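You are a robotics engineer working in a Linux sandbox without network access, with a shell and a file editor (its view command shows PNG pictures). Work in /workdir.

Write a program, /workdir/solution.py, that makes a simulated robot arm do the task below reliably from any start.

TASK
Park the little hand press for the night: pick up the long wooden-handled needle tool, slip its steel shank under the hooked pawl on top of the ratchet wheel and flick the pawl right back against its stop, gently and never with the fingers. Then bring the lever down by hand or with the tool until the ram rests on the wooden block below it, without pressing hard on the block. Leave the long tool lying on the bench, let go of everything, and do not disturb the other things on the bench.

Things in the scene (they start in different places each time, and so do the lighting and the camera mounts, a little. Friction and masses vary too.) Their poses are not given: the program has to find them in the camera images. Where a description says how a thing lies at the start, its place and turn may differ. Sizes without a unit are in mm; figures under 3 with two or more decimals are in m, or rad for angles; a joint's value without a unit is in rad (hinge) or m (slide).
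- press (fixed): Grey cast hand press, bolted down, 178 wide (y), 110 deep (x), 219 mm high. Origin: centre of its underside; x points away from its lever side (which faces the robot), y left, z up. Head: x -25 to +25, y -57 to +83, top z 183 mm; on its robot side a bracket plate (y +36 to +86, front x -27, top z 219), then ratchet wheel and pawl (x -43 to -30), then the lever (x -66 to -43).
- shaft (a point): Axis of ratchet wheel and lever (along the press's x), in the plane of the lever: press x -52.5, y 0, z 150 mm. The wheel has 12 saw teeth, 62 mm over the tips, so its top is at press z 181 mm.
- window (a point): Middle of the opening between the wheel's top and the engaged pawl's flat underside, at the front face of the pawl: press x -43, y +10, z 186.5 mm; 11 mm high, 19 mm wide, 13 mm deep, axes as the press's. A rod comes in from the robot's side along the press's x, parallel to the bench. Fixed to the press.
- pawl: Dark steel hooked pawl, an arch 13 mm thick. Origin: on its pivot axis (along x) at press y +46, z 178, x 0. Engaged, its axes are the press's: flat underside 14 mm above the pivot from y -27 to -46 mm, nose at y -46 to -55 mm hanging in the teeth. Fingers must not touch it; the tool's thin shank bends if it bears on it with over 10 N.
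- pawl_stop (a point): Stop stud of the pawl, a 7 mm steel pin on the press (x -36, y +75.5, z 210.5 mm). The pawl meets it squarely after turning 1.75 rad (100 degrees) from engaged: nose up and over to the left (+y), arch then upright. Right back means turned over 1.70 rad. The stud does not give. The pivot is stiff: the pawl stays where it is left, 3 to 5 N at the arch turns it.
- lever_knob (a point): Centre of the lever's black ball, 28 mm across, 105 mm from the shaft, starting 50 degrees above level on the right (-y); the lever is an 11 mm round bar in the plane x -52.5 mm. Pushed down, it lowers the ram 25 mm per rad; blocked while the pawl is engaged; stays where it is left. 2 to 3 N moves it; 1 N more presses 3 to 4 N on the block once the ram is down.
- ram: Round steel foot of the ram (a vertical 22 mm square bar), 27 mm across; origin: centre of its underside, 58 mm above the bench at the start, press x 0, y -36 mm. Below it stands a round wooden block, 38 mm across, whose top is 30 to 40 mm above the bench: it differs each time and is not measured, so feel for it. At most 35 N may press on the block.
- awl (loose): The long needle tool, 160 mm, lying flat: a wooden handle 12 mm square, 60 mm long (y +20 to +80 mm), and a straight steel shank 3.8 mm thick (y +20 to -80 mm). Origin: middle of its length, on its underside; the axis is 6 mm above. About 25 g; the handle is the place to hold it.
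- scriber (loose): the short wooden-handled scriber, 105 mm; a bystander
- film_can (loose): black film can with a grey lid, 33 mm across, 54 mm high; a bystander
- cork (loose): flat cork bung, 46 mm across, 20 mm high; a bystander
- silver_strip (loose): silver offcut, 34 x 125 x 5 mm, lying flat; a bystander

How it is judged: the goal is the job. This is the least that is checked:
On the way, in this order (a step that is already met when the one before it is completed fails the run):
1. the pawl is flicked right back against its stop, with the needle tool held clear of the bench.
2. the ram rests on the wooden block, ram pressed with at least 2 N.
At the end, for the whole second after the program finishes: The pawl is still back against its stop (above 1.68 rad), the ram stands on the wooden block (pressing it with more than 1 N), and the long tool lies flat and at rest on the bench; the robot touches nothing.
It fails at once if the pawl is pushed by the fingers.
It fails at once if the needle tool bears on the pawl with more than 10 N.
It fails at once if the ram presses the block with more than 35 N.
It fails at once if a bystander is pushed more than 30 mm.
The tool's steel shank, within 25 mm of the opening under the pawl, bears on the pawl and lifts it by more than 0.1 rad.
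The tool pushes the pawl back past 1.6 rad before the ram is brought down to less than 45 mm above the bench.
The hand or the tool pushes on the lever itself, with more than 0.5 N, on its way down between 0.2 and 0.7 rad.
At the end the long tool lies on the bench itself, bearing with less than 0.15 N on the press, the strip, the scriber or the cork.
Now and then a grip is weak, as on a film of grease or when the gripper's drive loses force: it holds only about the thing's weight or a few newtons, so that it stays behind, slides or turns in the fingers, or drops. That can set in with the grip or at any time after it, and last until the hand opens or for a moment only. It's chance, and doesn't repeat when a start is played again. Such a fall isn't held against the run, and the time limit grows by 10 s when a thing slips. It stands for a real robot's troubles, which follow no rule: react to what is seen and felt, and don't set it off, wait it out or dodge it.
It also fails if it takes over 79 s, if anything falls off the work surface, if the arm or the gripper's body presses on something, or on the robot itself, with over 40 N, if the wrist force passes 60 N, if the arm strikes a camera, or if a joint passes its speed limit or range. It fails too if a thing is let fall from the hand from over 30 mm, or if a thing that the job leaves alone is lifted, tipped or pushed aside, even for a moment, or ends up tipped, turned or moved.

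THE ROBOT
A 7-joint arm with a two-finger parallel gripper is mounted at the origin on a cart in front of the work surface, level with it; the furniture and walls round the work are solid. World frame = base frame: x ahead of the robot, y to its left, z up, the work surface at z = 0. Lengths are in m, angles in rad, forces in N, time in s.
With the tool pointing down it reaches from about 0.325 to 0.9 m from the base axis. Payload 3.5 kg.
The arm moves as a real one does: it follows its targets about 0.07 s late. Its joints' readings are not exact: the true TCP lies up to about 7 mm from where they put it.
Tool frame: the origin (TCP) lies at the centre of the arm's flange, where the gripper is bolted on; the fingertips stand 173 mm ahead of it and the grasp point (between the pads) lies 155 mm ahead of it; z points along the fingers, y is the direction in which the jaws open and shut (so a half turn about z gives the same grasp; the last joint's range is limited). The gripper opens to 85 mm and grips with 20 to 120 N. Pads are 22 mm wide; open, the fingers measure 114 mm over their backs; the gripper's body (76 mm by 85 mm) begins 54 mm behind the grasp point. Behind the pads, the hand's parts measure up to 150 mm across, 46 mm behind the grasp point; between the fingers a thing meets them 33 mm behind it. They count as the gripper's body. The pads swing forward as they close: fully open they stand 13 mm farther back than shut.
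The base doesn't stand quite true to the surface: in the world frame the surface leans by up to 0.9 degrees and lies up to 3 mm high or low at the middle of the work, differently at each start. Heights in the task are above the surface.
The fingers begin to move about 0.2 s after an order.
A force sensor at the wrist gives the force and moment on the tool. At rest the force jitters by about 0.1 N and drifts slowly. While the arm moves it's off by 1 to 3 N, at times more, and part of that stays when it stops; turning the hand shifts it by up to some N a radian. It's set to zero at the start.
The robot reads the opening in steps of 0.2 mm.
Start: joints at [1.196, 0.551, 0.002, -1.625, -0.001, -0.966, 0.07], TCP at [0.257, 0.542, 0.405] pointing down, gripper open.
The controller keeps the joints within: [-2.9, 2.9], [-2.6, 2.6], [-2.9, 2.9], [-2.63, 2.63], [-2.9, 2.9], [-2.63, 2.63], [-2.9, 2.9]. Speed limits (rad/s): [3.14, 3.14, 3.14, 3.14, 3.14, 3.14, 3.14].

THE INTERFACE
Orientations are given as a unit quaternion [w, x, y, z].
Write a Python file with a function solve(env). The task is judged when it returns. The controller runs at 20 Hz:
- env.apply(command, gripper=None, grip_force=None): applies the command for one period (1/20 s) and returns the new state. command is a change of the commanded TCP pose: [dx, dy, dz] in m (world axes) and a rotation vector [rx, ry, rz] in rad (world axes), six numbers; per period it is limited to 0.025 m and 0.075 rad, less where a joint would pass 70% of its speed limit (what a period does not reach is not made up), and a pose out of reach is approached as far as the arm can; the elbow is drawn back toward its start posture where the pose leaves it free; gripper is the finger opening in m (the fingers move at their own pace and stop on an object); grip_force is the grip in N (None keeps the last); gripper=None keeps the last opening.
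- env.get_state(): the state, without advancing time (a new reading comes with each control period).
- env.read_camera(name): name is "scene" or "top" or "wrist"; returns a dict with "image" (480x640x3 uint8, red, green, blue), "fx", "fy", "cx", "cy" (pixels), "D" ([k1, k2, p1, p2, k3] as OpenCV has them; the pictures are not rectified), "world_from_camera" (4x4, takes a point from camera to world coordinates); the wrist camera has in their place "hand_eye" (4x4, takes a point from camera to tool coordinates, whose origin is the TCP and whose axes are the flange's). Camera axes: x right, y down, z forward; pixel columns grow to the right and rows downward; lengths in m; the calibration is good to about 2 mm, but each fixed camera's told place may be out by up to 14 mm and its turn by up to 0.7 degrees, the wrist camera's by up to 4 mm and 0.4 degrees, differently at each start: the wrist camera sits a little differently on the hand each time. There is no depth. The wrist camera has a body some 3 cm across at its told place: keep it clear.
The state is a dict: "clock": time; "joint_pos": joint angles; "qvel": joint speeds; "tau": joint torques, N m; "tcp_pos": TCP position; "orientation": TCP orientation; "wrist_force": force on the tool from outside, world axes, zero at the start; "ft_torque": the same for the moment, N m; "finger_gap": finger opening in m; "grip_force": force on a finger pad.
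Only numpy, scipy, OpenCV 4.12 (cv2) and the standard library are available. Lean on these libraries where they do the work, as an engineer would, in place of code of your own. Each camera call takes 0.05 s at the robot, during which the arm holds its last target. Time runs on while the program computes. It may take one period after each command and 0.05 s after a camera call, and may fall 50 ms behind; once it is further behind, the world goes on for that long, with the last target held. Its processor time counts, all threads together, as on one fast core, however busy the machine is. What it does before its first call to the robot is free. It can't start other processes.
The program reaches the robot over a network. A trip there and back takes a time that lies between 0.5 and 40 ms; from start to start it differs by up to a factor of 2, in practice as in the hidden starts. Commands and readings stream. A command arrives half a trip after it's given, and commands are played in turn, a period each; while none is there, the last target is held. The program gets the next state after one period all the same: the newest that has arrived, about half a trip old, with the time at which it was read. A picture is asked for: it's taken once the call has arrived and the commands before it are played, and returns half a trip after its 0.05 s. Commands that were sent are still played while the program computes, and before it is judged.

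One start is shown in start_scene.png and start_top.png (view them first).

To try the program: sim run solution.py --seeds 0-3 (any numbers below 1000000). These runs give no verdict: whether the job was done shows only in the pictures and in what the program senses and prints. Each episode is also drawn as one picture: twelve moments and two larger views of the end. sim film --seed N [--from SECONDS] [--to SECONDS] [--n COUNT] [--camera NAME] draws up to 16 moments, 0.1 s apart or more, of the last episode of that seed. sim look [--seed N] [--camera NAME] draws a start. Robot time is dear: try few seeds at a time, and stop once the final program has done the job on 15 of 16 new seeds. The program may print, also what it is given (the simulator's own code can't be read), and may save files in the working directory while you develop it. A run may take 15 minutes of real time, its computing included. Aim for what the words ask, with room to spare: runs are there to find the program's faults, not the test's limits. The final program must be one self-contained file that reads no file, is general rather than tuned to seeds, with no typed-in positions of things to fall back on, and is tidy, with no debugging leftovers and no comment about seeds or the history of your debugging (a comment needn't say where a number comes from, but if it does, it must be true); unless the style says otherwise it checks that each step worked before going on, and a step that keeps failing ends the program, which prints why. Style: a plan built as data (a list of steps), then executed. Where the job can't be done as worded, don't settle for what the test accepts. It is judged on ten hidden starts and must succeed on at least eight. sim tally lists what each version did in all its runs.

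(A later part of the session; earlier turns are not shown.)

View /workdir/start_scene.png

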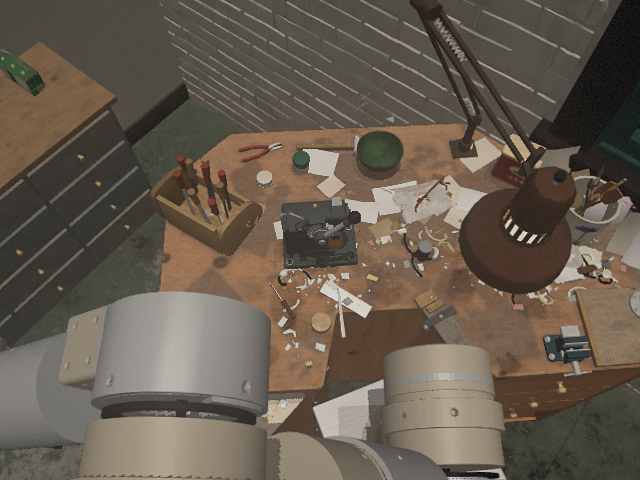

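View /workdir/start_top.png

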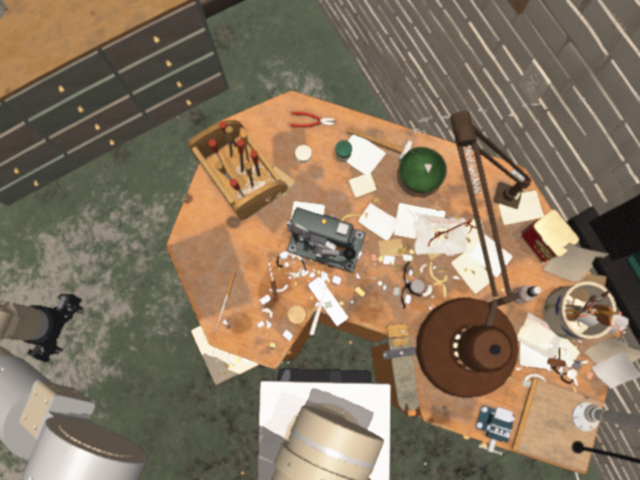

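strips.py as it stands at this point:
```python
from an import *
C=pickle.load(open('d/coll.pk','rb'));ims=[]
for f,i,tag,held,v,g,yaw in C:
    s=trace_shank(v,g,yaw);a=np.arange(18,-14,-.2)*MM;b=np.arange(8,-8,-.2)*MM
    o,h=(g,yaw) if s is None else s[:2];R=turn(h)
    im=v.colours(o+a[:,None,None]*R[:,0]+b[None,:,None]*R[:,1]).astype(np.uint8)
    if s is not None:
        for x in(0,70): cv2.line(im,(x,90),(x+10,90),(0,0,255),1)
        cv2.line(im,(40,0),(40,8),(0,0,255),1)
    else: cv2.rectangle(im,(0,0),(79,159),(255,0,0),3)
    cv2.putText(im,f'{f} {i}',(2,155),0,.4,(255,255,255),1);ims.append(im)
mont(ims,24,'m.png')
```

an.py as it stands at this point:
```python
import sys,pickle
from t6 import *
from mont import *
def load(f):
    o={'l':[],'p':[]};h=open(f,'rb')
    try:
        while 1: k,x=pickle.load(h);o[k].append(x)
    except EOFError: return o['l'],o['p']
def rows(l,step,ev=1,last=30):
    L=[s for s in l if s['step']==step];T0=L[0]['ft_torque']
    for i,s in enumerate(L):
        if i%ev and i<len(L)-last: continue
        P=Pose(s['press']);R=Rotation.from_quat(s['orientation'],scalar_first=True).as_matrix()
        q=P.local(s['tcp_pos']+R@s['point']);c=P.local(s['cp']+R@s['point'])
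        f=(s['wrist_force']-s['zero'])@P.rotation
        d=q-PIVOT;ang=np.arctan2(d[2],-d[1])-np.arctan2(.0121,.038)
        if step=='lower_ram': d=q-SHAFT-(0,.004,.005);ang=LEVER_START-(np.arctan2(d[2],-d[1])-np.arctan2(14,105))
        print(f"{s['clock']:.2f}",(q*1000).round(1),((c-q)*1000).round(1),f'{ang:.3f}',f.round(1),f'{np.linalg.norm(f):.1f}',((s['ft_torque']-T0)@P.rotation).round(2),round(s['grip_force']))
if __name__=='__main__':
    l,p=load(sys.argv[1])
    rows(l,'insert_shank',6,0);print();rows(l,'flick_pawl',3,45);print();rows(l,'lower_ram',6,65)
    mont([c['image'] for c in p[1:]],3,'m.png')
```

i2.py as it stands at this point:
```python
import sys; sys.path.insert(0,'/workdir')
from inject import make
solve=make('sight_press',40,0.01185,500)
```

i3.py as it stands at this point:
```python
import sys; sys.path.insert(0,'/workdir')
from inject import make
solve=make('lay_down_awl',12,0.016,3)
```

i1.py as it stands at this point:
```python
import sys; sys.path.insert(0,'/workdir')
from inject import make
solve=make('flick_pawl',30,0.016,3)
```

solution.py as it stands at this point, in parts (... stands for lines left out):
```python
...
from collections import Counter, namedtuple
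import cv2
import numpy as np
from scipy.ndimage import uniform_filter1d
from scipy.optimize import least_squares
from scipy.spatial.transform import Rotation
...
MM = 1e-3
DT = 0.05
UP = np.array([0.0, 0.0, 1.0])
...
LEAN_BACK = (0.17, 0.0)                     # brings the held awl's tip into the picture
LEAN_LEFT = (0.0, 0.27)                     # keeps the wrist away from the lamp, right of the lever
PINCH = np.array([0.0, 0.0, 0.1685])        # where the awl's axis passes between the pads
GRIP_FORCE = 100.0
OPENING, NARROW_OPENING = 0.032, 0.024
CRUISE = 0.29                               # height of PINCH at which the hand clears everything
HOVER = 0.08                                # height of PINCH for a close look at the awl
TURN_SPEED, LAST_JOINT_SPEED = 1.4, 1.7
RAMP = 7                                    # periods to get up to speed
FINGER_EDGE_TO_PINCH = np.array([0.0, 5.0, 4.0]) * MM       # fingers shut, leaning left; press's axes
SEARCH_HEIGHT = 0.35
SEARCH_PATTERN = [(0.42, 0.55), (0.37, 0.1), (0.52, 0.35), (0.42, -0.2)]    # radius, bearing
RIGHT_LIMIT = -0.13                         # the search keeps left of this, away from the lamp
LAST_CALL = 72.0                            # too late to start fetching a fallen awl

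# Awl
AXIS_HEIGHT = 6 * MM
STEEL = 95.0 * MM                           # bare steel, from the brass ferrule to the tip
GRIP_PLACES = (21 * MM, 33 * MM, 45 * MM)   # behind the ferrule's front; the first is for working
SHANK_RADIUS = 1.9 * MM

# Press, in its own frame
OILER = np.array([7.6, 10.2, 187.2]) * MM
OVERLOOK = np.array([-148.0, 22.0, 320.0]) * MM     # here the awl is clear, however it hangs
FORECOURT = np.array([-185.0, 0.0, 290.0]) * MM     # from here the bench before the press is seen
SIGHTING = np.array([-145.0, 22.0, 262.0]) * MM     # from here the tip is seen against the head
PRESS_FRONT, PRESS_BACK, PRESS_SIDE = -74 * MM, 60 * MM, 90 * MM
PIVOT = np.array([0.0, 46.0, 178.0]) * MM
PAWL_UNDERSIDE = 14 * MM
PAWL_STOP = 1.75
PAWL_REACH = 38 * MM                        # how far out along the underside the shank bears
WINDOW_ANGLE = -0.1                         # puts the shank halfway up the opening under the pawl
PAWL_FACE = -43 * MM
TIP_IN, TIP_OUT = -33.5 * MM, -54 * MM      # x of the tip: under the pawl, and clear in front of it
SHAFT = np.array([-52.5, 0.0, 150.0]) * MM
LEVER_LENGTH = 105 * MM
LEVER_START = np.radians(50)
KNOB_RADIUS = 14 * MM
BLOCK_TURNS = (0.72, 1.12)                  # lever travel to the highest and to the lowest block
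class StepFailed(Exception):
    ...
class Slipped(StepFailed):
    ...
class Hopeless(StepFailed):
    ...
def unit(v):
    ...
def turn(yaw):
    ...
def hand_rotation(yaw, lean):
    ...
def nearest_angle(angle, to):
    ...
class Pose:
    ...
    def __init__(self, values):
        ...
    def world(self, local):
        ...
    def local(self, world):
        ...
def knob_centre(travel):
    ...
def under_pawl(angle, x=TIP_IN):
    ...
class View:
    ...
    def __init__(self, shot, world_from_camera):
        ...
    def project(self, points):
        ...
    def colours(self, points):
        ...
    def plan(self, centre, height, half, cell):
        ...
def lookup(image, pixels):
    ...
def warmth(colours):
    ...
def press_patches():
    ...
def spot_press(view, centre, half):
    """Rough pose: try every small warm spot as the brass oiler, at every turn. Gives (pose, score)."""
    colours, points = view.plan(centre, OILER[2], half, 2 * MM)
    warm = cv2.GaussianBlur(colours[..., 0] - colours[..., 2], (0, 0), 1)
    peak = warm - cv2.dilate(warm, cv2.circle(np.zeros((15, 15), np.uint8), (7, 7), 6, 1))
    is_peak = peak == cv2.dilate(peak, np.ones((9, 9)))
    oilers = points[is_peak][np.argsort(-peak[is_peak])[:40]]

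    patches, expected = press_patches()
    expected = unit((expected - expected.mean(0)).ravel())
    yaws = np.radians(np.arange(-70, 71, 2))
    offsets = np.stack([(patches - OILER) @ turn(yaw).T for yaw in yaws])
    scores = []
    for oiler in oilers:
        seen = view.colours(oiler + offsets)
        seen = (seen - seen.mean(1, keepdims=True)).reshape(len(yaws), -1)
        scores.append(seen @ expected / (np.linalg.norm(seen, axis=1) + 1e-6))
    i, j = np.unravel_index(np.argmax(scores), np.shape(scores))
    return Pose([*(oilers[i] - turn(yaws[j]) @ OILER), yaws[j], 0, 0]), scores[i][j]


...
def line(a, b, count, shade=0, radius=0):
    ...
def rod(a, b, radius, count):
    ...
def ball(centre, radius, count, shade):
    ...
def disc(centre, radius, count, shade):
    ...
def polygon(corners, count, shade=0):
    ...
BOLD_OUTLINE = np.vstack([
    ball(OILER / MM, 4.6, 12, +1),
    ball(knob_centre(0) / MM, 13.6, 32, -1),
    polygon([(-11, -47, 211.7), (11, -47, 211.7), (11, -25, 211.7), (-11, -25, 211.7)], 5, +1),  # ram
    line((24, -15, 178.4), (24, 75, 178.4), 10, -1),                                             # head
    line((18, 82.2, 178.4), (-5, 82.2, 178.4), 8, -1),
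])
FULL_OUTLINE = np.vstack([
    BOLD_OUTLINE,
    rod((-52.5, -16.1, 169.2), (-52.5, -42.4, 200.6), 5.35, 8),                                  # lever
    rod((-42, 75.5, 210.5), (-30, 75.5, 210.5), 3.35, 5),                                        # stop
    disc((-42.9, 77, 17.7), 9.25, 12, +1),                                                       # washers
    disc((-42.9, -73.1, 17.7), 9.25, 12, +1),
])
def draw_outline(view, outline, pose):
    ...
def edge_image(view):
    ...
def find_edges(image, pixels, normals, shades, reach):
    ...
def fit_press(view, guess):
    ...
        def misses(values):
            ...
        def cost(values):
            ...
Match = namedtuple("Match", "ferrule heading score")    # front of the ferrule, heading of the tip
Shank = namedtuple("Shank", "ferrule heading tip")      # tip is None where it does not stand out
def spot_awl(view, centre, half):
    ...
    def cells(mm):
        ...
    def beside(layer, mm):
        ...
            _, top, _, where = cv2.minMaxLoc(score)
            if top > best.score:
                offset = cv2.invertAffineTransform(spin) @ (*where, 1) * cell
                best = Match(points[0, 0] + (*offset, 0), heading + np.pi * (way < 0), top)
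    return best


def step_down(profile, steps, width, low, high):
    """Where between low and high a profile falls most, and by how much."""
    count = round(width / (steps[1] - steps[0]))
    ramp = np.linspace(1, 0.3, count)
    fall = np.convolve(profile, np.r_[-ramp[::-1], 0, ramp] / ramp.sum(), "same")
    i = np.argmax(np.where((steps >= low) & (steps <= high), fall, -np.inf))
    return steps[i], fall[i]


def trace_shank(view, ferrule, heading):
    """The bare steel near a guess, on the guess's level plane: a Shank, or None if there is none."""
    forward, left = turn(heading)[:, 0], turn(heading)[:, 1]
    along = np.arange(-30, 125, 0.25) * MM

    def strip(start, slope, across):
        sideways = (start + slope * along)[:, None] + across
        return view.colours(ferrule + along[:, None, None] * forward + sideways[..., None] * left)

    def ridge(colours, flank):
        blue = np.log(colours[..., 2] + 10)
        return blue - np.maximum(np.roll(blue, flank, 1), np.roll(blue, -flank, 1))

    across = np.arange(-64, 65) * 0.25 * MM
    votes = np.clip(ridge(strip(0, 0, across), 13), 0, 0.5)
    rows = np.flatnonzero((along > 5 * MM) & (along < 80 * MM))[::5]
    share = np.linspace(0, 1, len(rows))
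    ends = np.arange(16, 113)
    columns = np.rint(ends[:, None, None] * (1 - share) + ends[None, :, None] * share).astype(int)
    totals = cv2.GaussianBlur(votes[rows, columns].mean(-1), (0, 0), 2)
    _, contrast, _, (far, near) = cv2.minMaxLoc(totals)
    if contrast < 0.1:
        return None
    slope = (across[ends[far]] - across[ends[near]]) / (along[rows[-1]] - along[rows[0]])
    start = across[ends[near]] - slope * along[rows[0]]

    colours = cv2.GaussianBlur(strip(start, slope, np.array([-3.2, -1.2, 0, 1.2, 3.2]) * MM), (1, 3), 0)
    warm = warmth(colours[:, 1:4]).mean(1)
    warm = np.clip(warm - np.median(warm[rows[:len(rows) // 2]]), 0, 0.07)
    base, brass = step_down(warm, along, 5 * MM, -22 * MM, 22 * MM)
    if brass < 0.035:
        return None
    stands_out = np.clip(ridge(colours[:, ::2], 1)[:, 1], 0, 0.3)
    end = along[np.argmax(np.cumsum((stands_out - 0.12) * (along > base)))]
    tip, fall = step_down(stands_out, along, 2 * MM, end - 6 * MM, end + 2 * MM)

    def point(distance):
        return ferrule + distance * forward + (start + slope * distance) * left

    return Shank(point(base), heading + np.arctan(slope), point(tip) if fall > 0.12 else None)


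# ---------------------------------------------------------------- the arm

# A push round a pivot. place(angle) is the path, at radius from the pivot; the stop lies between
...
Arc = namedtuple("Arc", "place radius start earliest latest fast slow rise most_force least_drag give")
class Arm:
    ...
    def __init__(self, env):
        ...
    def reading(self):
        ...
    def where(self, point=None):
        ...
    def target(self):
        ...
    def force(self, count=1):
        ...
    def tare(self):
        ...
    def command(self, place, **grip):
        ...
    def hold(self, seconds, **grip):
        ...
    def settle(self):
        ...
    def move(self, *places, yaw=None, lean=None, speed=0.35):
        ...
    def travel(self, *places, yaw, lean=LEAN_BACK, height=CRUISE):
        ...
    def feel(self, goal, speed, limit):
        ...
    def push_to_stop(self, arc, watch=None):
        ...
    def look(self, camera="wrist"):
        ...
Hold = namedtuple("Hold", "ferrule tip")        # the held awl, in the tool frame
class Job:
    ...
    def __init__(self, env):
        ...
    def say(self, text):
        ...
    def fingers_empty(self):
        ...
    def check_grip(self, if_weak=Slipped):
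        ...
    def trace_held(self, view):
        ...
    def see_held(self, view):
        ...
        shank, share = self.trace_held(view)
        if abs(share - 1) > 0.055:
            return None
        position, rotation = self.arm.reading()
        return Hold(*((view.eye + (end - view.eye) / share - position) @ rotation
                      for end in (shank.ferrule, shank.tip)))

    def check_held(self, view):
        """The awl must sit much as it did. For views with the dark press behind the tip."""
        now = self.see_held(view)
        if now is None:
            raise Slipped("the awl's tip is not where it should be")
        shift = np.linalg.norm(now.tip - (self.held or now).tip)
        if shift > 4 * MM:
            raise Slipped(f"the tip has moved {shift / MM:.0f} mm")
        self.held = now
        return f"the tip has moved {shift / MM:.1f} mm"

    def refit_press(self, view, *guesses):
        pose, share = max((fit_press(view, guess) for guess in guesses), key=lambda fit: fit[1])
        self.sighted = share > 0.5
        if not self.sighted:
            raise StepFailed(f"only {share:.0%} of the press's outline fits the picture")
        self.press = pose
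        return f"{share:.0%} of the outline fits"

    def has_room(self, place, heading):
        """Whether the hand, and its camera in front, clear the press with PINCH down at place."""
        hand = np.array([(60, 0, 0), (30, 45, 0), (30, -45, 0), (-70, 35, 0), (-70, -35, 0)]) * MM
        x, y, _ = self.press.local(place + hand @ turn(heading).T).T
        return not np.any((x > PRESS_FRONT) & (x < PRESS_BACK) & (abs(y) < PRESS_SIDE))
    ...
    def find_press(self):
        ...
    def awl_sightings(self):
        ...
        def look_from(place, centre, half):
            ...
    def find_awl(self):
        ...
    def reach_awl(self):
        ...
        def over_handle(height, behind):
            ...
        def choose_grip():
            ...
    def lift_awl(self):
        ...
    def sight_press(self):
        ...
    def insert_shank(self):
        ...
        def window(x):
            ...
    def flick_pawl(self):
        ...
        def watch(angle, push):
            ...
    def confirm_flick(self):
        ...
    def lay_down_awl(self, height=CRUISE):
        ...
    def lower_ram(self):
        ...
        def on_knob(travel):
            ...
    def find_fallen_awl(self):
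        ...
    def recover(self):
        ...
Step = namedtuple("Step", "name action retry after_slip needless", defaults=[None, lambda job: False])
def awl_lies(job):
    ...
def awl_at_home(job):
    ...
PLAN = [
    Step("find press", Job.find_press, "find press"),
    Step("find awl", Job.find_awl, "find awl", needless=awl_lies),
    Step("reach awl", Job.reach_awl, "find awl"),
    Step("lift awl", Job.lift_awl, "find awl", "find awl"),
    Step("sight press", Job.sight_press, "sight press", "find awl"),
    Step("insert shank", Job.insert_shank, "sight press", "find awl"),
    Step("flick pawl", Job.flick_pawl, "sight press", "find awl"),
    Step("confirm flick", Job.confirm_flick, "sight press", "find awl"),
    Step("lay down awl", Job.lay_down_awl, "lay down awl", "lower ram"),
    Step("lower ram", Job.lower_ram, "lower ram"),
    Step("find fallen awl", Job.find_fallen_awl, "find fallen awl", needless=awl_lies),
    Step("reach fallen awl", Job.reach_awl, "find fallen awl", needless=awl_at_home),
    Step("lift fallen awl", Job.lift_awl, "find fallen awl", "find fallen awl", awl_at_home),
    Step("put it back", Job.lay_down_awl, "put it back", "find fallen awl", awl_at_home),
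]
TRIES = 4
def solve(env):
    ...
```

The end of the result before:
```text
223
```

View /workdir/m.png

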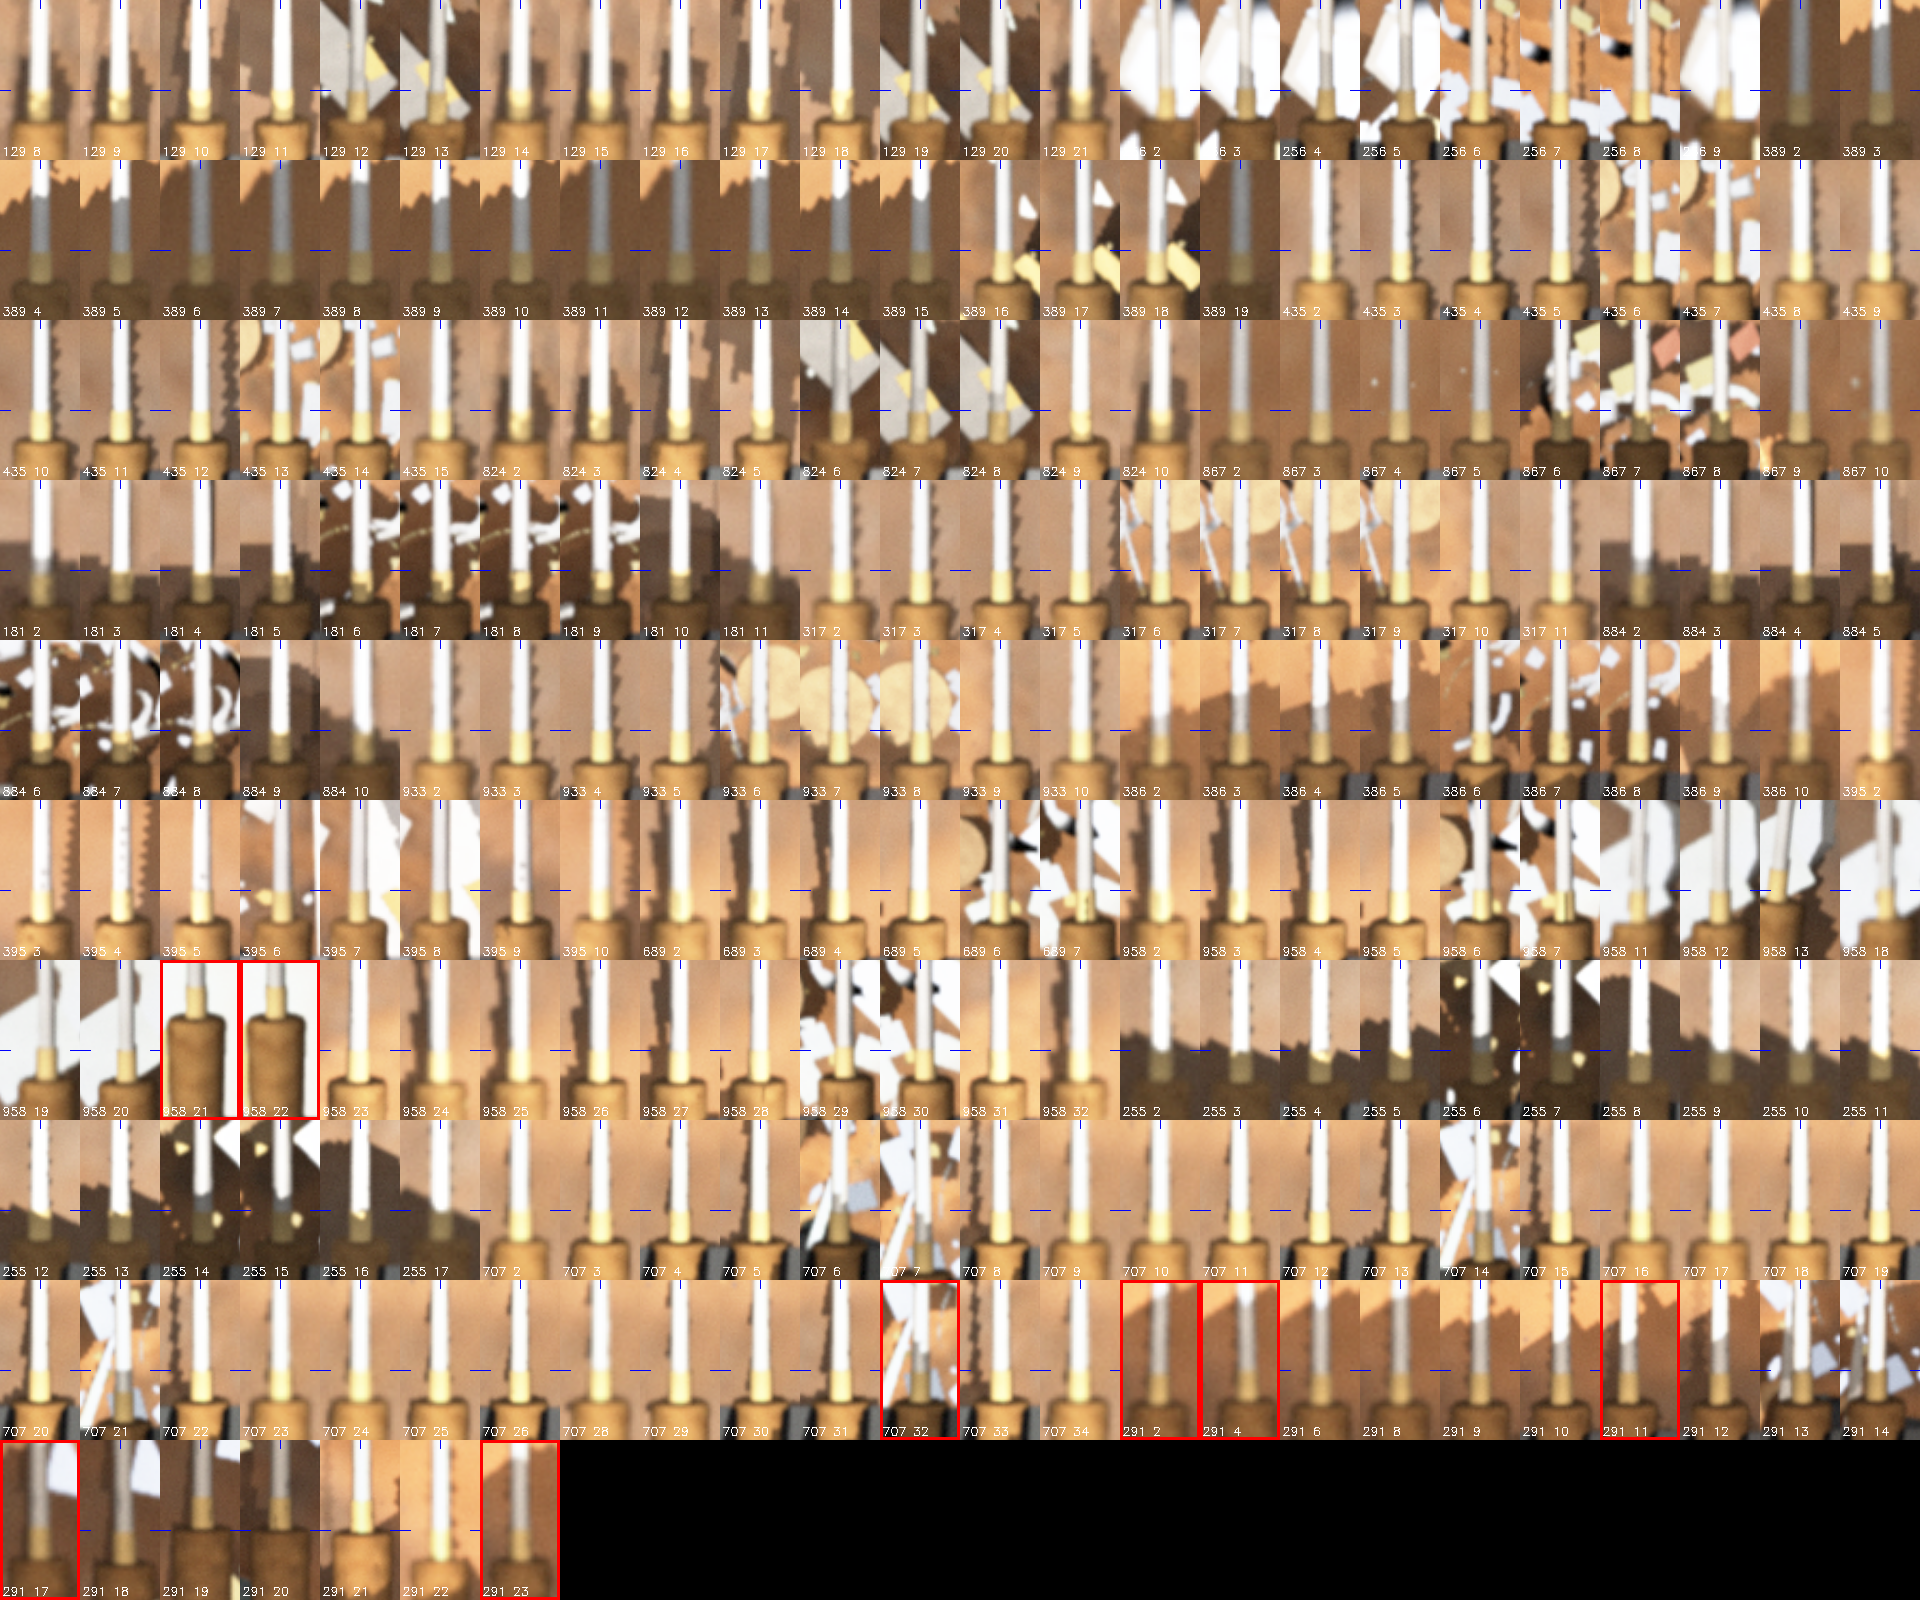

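```bash
cd /workdir; python3 - <<'E'
s=open('solution.py').read()
def R(a,b):
    global s
    assert s.count(a)==1,(s.count(a),a)
    s=s.replace(a,b)
def B(a,b,new):
    global s
    i=s.index(a);j=s.index(b,i) if b else len(s)
    s=s[:i]+new+s[j:]
B("def step_down","def trace_shank",'''def falls(profile, count):
    """At each sample, by how much the count samples after it lie below the count before it."""
    ramp = np.linspace(1, 0.3, count)
    return np.convolve(profile, np.r_[-ramp[::-1], 0, ramp] / ramp.sum(), "same")


def peak(values, allowed):
    return np.argmax(np.where(allowed, values, -np.inf))


''')
B("    colours = cv2.GaussianBlur(strip(start","    def point(distance)",'''    colours = cv2.GaussianBlur(strip(start, slope, np.array([-3.2, -1, 0, 1, 3.2]) * MM), (1, 3), 0)

    # The ferrule: yellow brass with grey steel in front of it and, 6 mm back, redder wood.
    red, green, blue = np.log(colours[:, 1:4] + 10).mean(1).T
    to_steel = falls(green - blue, 12)
    to_wood = np.roll(falls(red - green, 12), 25)
    yellow_ahead = np.roll(uniform_filter1d(green - blue, 16), -12)
    likeness = np.minimum(to_steel, 0.3) + np.clip(to_wood, 0, 0.12) - np.maximum(yellow_ahead - 0.12, 0)
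    rough = peak(likeness, abs(along) < 22 * MM)
    if likeness[rough] < 0.1:
        return None
    base = along[peak(falls(np.minimum(green - blue, yellow_ahead[rough] + 0.25), 6),
                      abs(along - along[rough]) < 1.6 * MM)]

    # The tip: where the light line ends.
    stands_out = np.clip(ridge(colours[:, ::2], 1)[:, 1], 0, 0.3)
    end = along[np.argmax(np.cumsum((stands_out - 0.12) * (along > base)))]
    to_nothing = falls(stands_out, 8)
    tip = peak(to_nothing, abs(along - end + 2 * MM) < 4 * MM)

''')
R("point(tip) if fall > 0.12 else None","point(along[tip]) if to_nothing[tip] > 0.12 else None")
R('''    peak = warm - cv2.dilate(warm, cv2.circle(np.zeros((15, 15), np.uint8), (7, 7), 6, 1))
    is_peak = peak == cv2.dilate(peak, np.ones((9, 9)))
    oilers = points[is_peak][np.argsort(-peak[is_peak])[:40]]''','''    spot = warm - cv2.dilate(warm, cv2.circle(np.zeros((15, 15), np.uint8), (7, 7), 6, 1))
    is_top = spot == cv2.dilate(spot, np.ones((9, 9)))
    oilers = points[is_top][np.argsort(-spot[is_top])[:40]]''')
open('solution.py','w').write(s)
E
python3 strips.py; cat > t10.py <<'E'
from an import *
C=pickle.load(open('d/coll.pk','rb'));last=None
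for f,i,tag,held,v,g,yaw in C:
    if not held: continue
    s=trace_shank(v,g,yaw)
    if f!=last: print('\n'+f,end=': ');last=f
    print(f'{i}{tag[0]}',None if s is None else (f"{v.project(s.ferrule)[1]:.1f}/"+('-' if s.tip is None else f"{v.project(s.tip)[1]:.1f}")),end=' | ')
E
python3 t10.py
```

View /workdir/m.png

```text

129: 10g 256.5/24.5 | 11g 256.5/24.4 | 12s 256.5/25.3 | 13s 256.5/24.5 | 17g 251.9/18.4 | 18g 251.3/18.7 | 19s 250.7/24.6 | 20c 250.7/24.6 | 
256: 4g 257.6/30.4 | 5g 257.1/29.7 | 6s 257.1/29.8 | 7s 257.1/29.3 | 8c 257.1/30.1 | 
389: 4g 254.7/24.9 | 5g 254.7/13.3 | 9g 254.7/24.9 | 10g 254.7/14.5 | 14g 255.3/25.5 | 15g 255.3/25.5 | 16s 255.3/50.7 | 17s 255.3/24.6 | 18c 255.3/24.6 | 
435: 4g 256.5/31.5 | 5g 256.5/31.7 | 6s 256.5/30.3 | 7s 256.5/31.0 | 11g 255.3/30.2 | 12g 255.3/30.4 | 13s 254.7/29.8 | 14c 254.8/30.1 | 
824: 4g 260.5/28.2 | 5g 260.5/28.7 | 6s 259.9/28.5 | 7s 260.0/28.6 | 8c 260.0/28.4 | 9l 260.6/28.1 | 
867: 4g 257.0/32.2 | 5g 257.0/31.6 | 6s 257.0/32.2 | 7s 257.6/31.8 | 8c 257.6/32.0 | 9l 257.1/32.0 | 
181: 4g 255.9/23.6 | 5g 255.9/23.7 | 6s 255.9/23.4 | 7s 255.9/23.7 | 8s 255.3/23.7 | 9s 255.3/23.7 | 10r 256.5/23.4 | 
317: 4g 257.6/26.4 | 5g 257.6/26.2 | 6s 257.6/26.3 | 7s 257.6/26.3 | 8s 257.6/26.2 | 9s 257.6/26.2 | 10r 257.6/27.7 | 
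884: 4g 255.9/23.6 | 5g 255.9/23.7 | 6s 255.9/24.0 | 7s 255.9/23.4 | 8c 255.9/23.6 | 9l 255.9/23.8 | 
933: 4g 257.6/26.4 | 5g 257.6/26.2 | 6s 257.6/39.8 | 7s 257.6/26.4 | 8c 257.6/26.1 | 9l 257.7/26.9 | 
386: 4g 258.8/46.4 | 5g 259.4/34.7 | 6s 259.4/34.2 | 7s 259.4/34.7 | 8c 259.4/34.6 | 9l 259.4/34.9 | 
395: 4g 258.2/26.7 | 5g 258.2/26.7 | 6s 258.2/26.9 | 7s 258.2/26.8 | 8c 258.2/26.4 | 9l 258.2/28.2 | 
689: 4g 257.6/29.9 | 5g 257.6/30.3 | 6s 257.6/30.8 | 7s 257.6/30.2 | 
958: 4l 258.2/30.5 | 5l 258.2/31.0 | 6s 257.6/34.5 | 7s 257.6/34.5 | 13l 223.7/65.3 | 20l 228.5/-1.3 | 21l None | 22l None | 23r 227.9/-1.5 | 27l 257.0/29.8 | 28l 257.1/29.6 | 29s 257.6/29.7 | 30c 257.0/29.7 | 31l 270.3/29.4 | 
255: 4l 259.4/26.8 | 5l 260.5/26.7 | 6s 259.4/27.5 | 7s 259.9/26.8 | 8r 260.0/26.4 | 12l 259.4/25.6 | 13l 258.8/25.5 | 14s 258.2/28.9 | 15c 258.2/28.7 | 16l 258.2/29.0 | 
707: 4l 258.2/31.7 | 5l 258.2/32.2 | 6s 257.6/31.8 | 7s 258.2/31.7 | 8r 258.2/34.3 | 12l 258.2/31.7 | 13l 258.2/32.2 | 14s 258.2/32.0 | 15r 258.2/34.2 | 19l 258.8/31.7 | 20l 258.8/32.8 | 21s 258.8/32.6 | 22r 258.8/34.2 | 26l 258.2/31.7 | 30l 258.8/31.7 | 31l 258.2/32.1 | 32s 258.2/32.0 | 33r 258.8/34.2 | 
291: 10l 258.2/28.6 | 11l 258.2/28.7 | 12l 258.2/28.7 | 13s 258.2/29.9 | 14s 258.8/28.7 | 19l None | 20l None | 21r None |
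```

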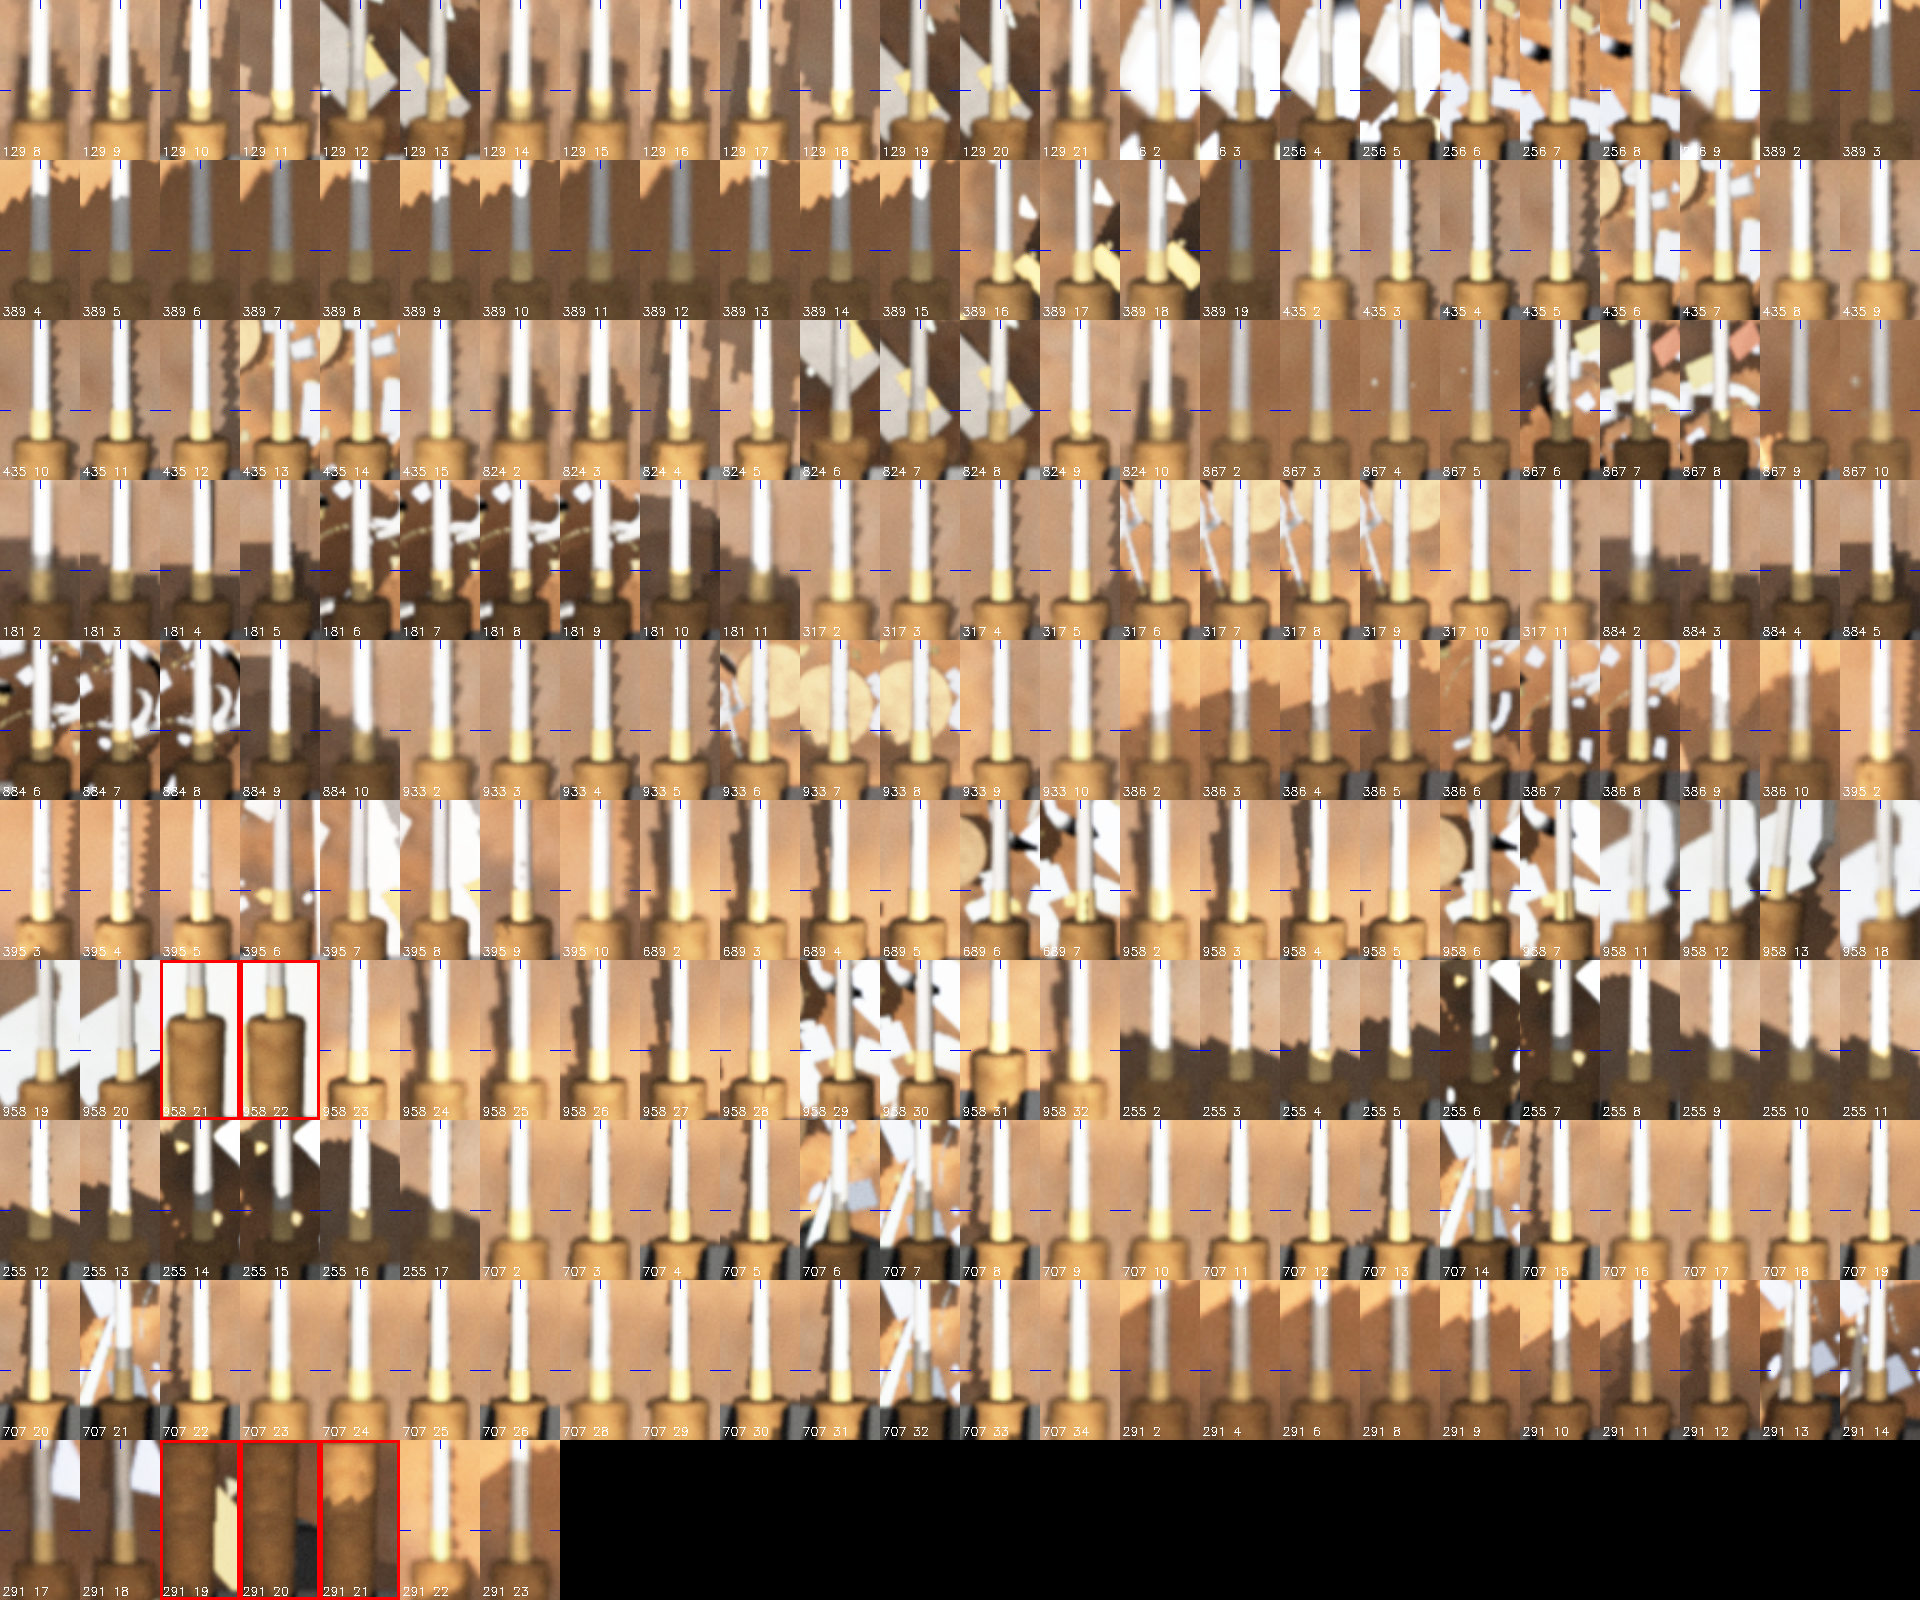

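```bash
cd /workdir; python3 - <<'E'
s=open('solution.py').read()
def R(a,b):
    global s
    assert s.count(a)==1,(s.count(a),a)
    s=s.replace(a,b)
def B(a,b,new):
    global s
    i=s.index(a);j=s.index(b,i) if b else len(s)
    s=s[:i]+new+s[j:]
R("np.minimum(to_steel, 0.3)","np.minimum(to_steel, 0.2)")
R("abs(along - along[rough]) < 1.6 * MM","abs(along - along[rough]) < 2 * MM")
B("    def check_held","    def refit_press",'''    def check_held(self, view):
        """At SIGHTING: the awl must sit much as it did. In doubt, look again from a step aside."""
        now = self.see_held(view)
        if now is None or self.tip_shift(now) > MOST_SHIFT:
            self.arm.move(self.press.world(SIGHTING + (-8 * MM, 6 * MM, 0)))
            self.arm.hold(0.1)
            now = self.see_held(self.arm.look())
        if now is None:
            raise Slipped("the awl's tip is not where it should be")
        report = f"the tip has moved {self.tip_shift(now) / MM:.1f} mm in the hand"
        if self.tip_shift(now) > MOST_SHIFT:
            raise Slipped(report)
        self.held = now
        return report

    def tip_shift(self, now):
        return np.linalg.norm(now.tip - (self.held or now).tip)

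''')
R("SHANK_RADIUS = 1.9 * MM\n","SHANK_RADIUS = 1.9 * MM\nMOST_SHIFT = 4 * MM                         # of the tip in the hand; more calls for a new grasp\n")
open('solution.py','w').write(s)
E
python3 t10.py | tr '|' '\n' | awk -F'[ /]+' '{for(i=1;i<=NF;i++) if($i+0>262||$i=="None") print}' ; sed -i 's/0.01185,500/0.01205,7/' i2.py; sim run i2.py --seeds 6; sim run i3.py --seeds 5;  sim run i1.py --seeds 8
```

```text
389: 4g 254.7/24.9 
435: 4g 256.5/31.5 
824: 4g 260.5/28.2 
867: 4g 257.0/32.2 
317: 4g 257.6/26.4 
884: 4g 255.9/23.6 
933: 4g 257.6/26.4 
386: 4g 258.8/46.4 
395: 4g 258.2/26.7 
689: 4g 257.6/29.9 
958: 4l 258.2/30.5 
 21l None 
 22l None 
707: 4l 258.2/31.7 
291: 10l 258.2/28.6 
 19l None 
 20l None 
 21r None 
seed 6: ran (70.66 s, 0.97 s of it while the program computed)
  peaks (forces smoothed over 0.04 s; joint_speed as a share of its limit): {'wrist_N': 14.72, 'joint_speed': 0.67}
  printed:
    log d/run_226116447.pkl
      0.0 s  find press: match 0.92
      1.9 s  find awl: match 1.50
      7.9 s  reach awl: bench felt 21 mm behind the ferrule
      8.9 s  lift awl failed: the fingers are empty
      8.9 s  the awl has left the fingers
      9.7 s  find awl: match 1.50
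     13.1 s  reach awl: bench felt 21 mm behind the ferrule
     14.2 s  lift awl: grip 98 N
    INJECT 16.225
     17.1 s  sight press failed: the fingers are empty
     17.1 s  the awl has left the fingers
     18.0 s  find awl: match 1.09
     24.4 s  reach awl: bench felt 21 mm behind the ferrule
     25.5 s  lift awl failed: this hold is good for carrying only
     33.9 s  laid the awl down: 4 mm from where it lay, match 1.50
     37.2 s  reach awl: bench felt 21 mm behind the ferrule
     38.3 s  lift awl: grip 98 N
     41.4 s  sight press: the tip has moved 0.3 mm in the hand, 94% of the outline fits
     44.9 s  insert shank: nothing touched
     51.1 s  flick pawl: stop felt at 1.82 rad with 4.9 N
     52.1 s  confirm flick: the tip has moved 0.4 mm in the hand
     57.9 s  lay down awl: 2 mm from where it lay, match 1.50
     69.3 s  lower ram: block felt after 0.84 rad with 6.7 N on the knob
     69.3 s  the press is parked
seed 6 drawn, picture: /workdir/pics/film_26_6.png
1 run
seed 5: ran (58.87 s, 0.89 s of it while the program computed)
  peaks (forces smoothed over 0.04 s; joint_speed as a share of its limit): {'wrist_N': 35.4, 'joint_speed': 0.7}
  printed:
    log d/run_226192107.pkl
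      0.0 s  find press: match 0.90
      1.9 s  find awl: match 1.50
      7.5 s  reach awl: bench felt 21 mm behind the ferrule
      8.7 s  lift awl: grip 98 N
     12.1 s  sight press: the tip has moved 0.7 mm in the hand, 88% of the outline fits
     15.6 s  insert shank: nothing touched
     21.6 s  flick pawl: stop felt at 1.80 rad with 4.9 N
     22.5 s  confirm flick: the tip has moved 1.4 mm in the hand
    INJECT 23.1167
     24.9 s  lay down awl failed: the awl has left the fingers
     38.9 s  lower ram: block felt after 0.97 rad with 6.9 N on the knob
     40.3 s  find fallen awl: match 1.29
     45.3 s  reach fallen awl: bench felt 21 mm behind the ferrule
     46.3 s  lift fallen awl failed: the fingers are empty
     46.3 s  the awl has left the fingers
     47.1 s  find fallen awl: match 1.34
     50.9 s  reach fallen awl: bench felt 21 mm behind the ferrule
     52.0 s  lift fallen awl: grip 98 N
     57.5 s  put it back: 4 mm from where it lay, match 1.50
     57.5 s  the press is parked
seed 5 drawn, picture: /workdir/pics/film_27_5.png
1 run
seed 8: ran (83.57 s, 0.99 s of it while the program computed)
  peaks (forces smoothed over 0.04 s; joint_speed as a share of its limit): {'wrist_N': 24.49, 'joint_speed': 0.72}
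  printed:
    log d/run_226263294.pkl
      0.0 s  find press: match 0.91
      1.9 s  find awl: match 1.50
      7.2 s  reach awl: bench felt 21 mm behind the ferrule
      8.1 s  lift awl failed: the grip has fallen to 9 N
     10.6 s  laid the awl down: 1 mm from where it lay, match 1.50
     14.3 s  reach awl: bench felt 21 mm behind the ferrule
     15.4 s  lift awl: grip 98 N
     18.4 s  sight press: the tip has moved 0.7 mm in the hand, 91% of the outline fits
     21.9 s  insert shank: nothing touched
    INJECT 23.375
     24.2 s  flick pawl failed: the grip has fallen to 0 N
     25.3 s  sight press failed: the fingers are empty
     25.3 s  the awl has left the fingers
     26.2 s  find awl: match 1.14
     31.5 s  reach awl: bench felt 45 mm behind the ferrule
     32.5 s  lift awl failed: the fingers are empty
     32.5 s  the awl has left the fingers
     33.4 s  find awl: match 1.29
     37.8 s  reach awl: bench felt 45 mm behind the ferrule
     39.9 s  lift awl failed: this hold is good for carrying only
     45.9 s  laid the awl down: 3 mm from where it lay, match 1.50
     49.6 s  reach awl: bench felt 21 mm behind the ferrule
     50.7 s  lift awl: grip 99 N
     52.9 s  sight press: the tip has moved 1.1 mm in the hand, 86% of the outline fits
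     56.4 s  insert shank: nothing touched
     62.9 s  flick pawl: stop felt at 1.85 rad with 4.8 N
     63.9 s  confirm flick: the tip has moved 0.3 mm in the hand
     68.8 s  lay down awl: 3 mm from where it lay, match 1.50
     82.3 s  lower ram: block felt after 0.96 rad with 6.6 N on the knob
     82.3 s  the press is parked
seed 8 drawn, picture: /workdir/pics/film_28_8.png
1 run
```

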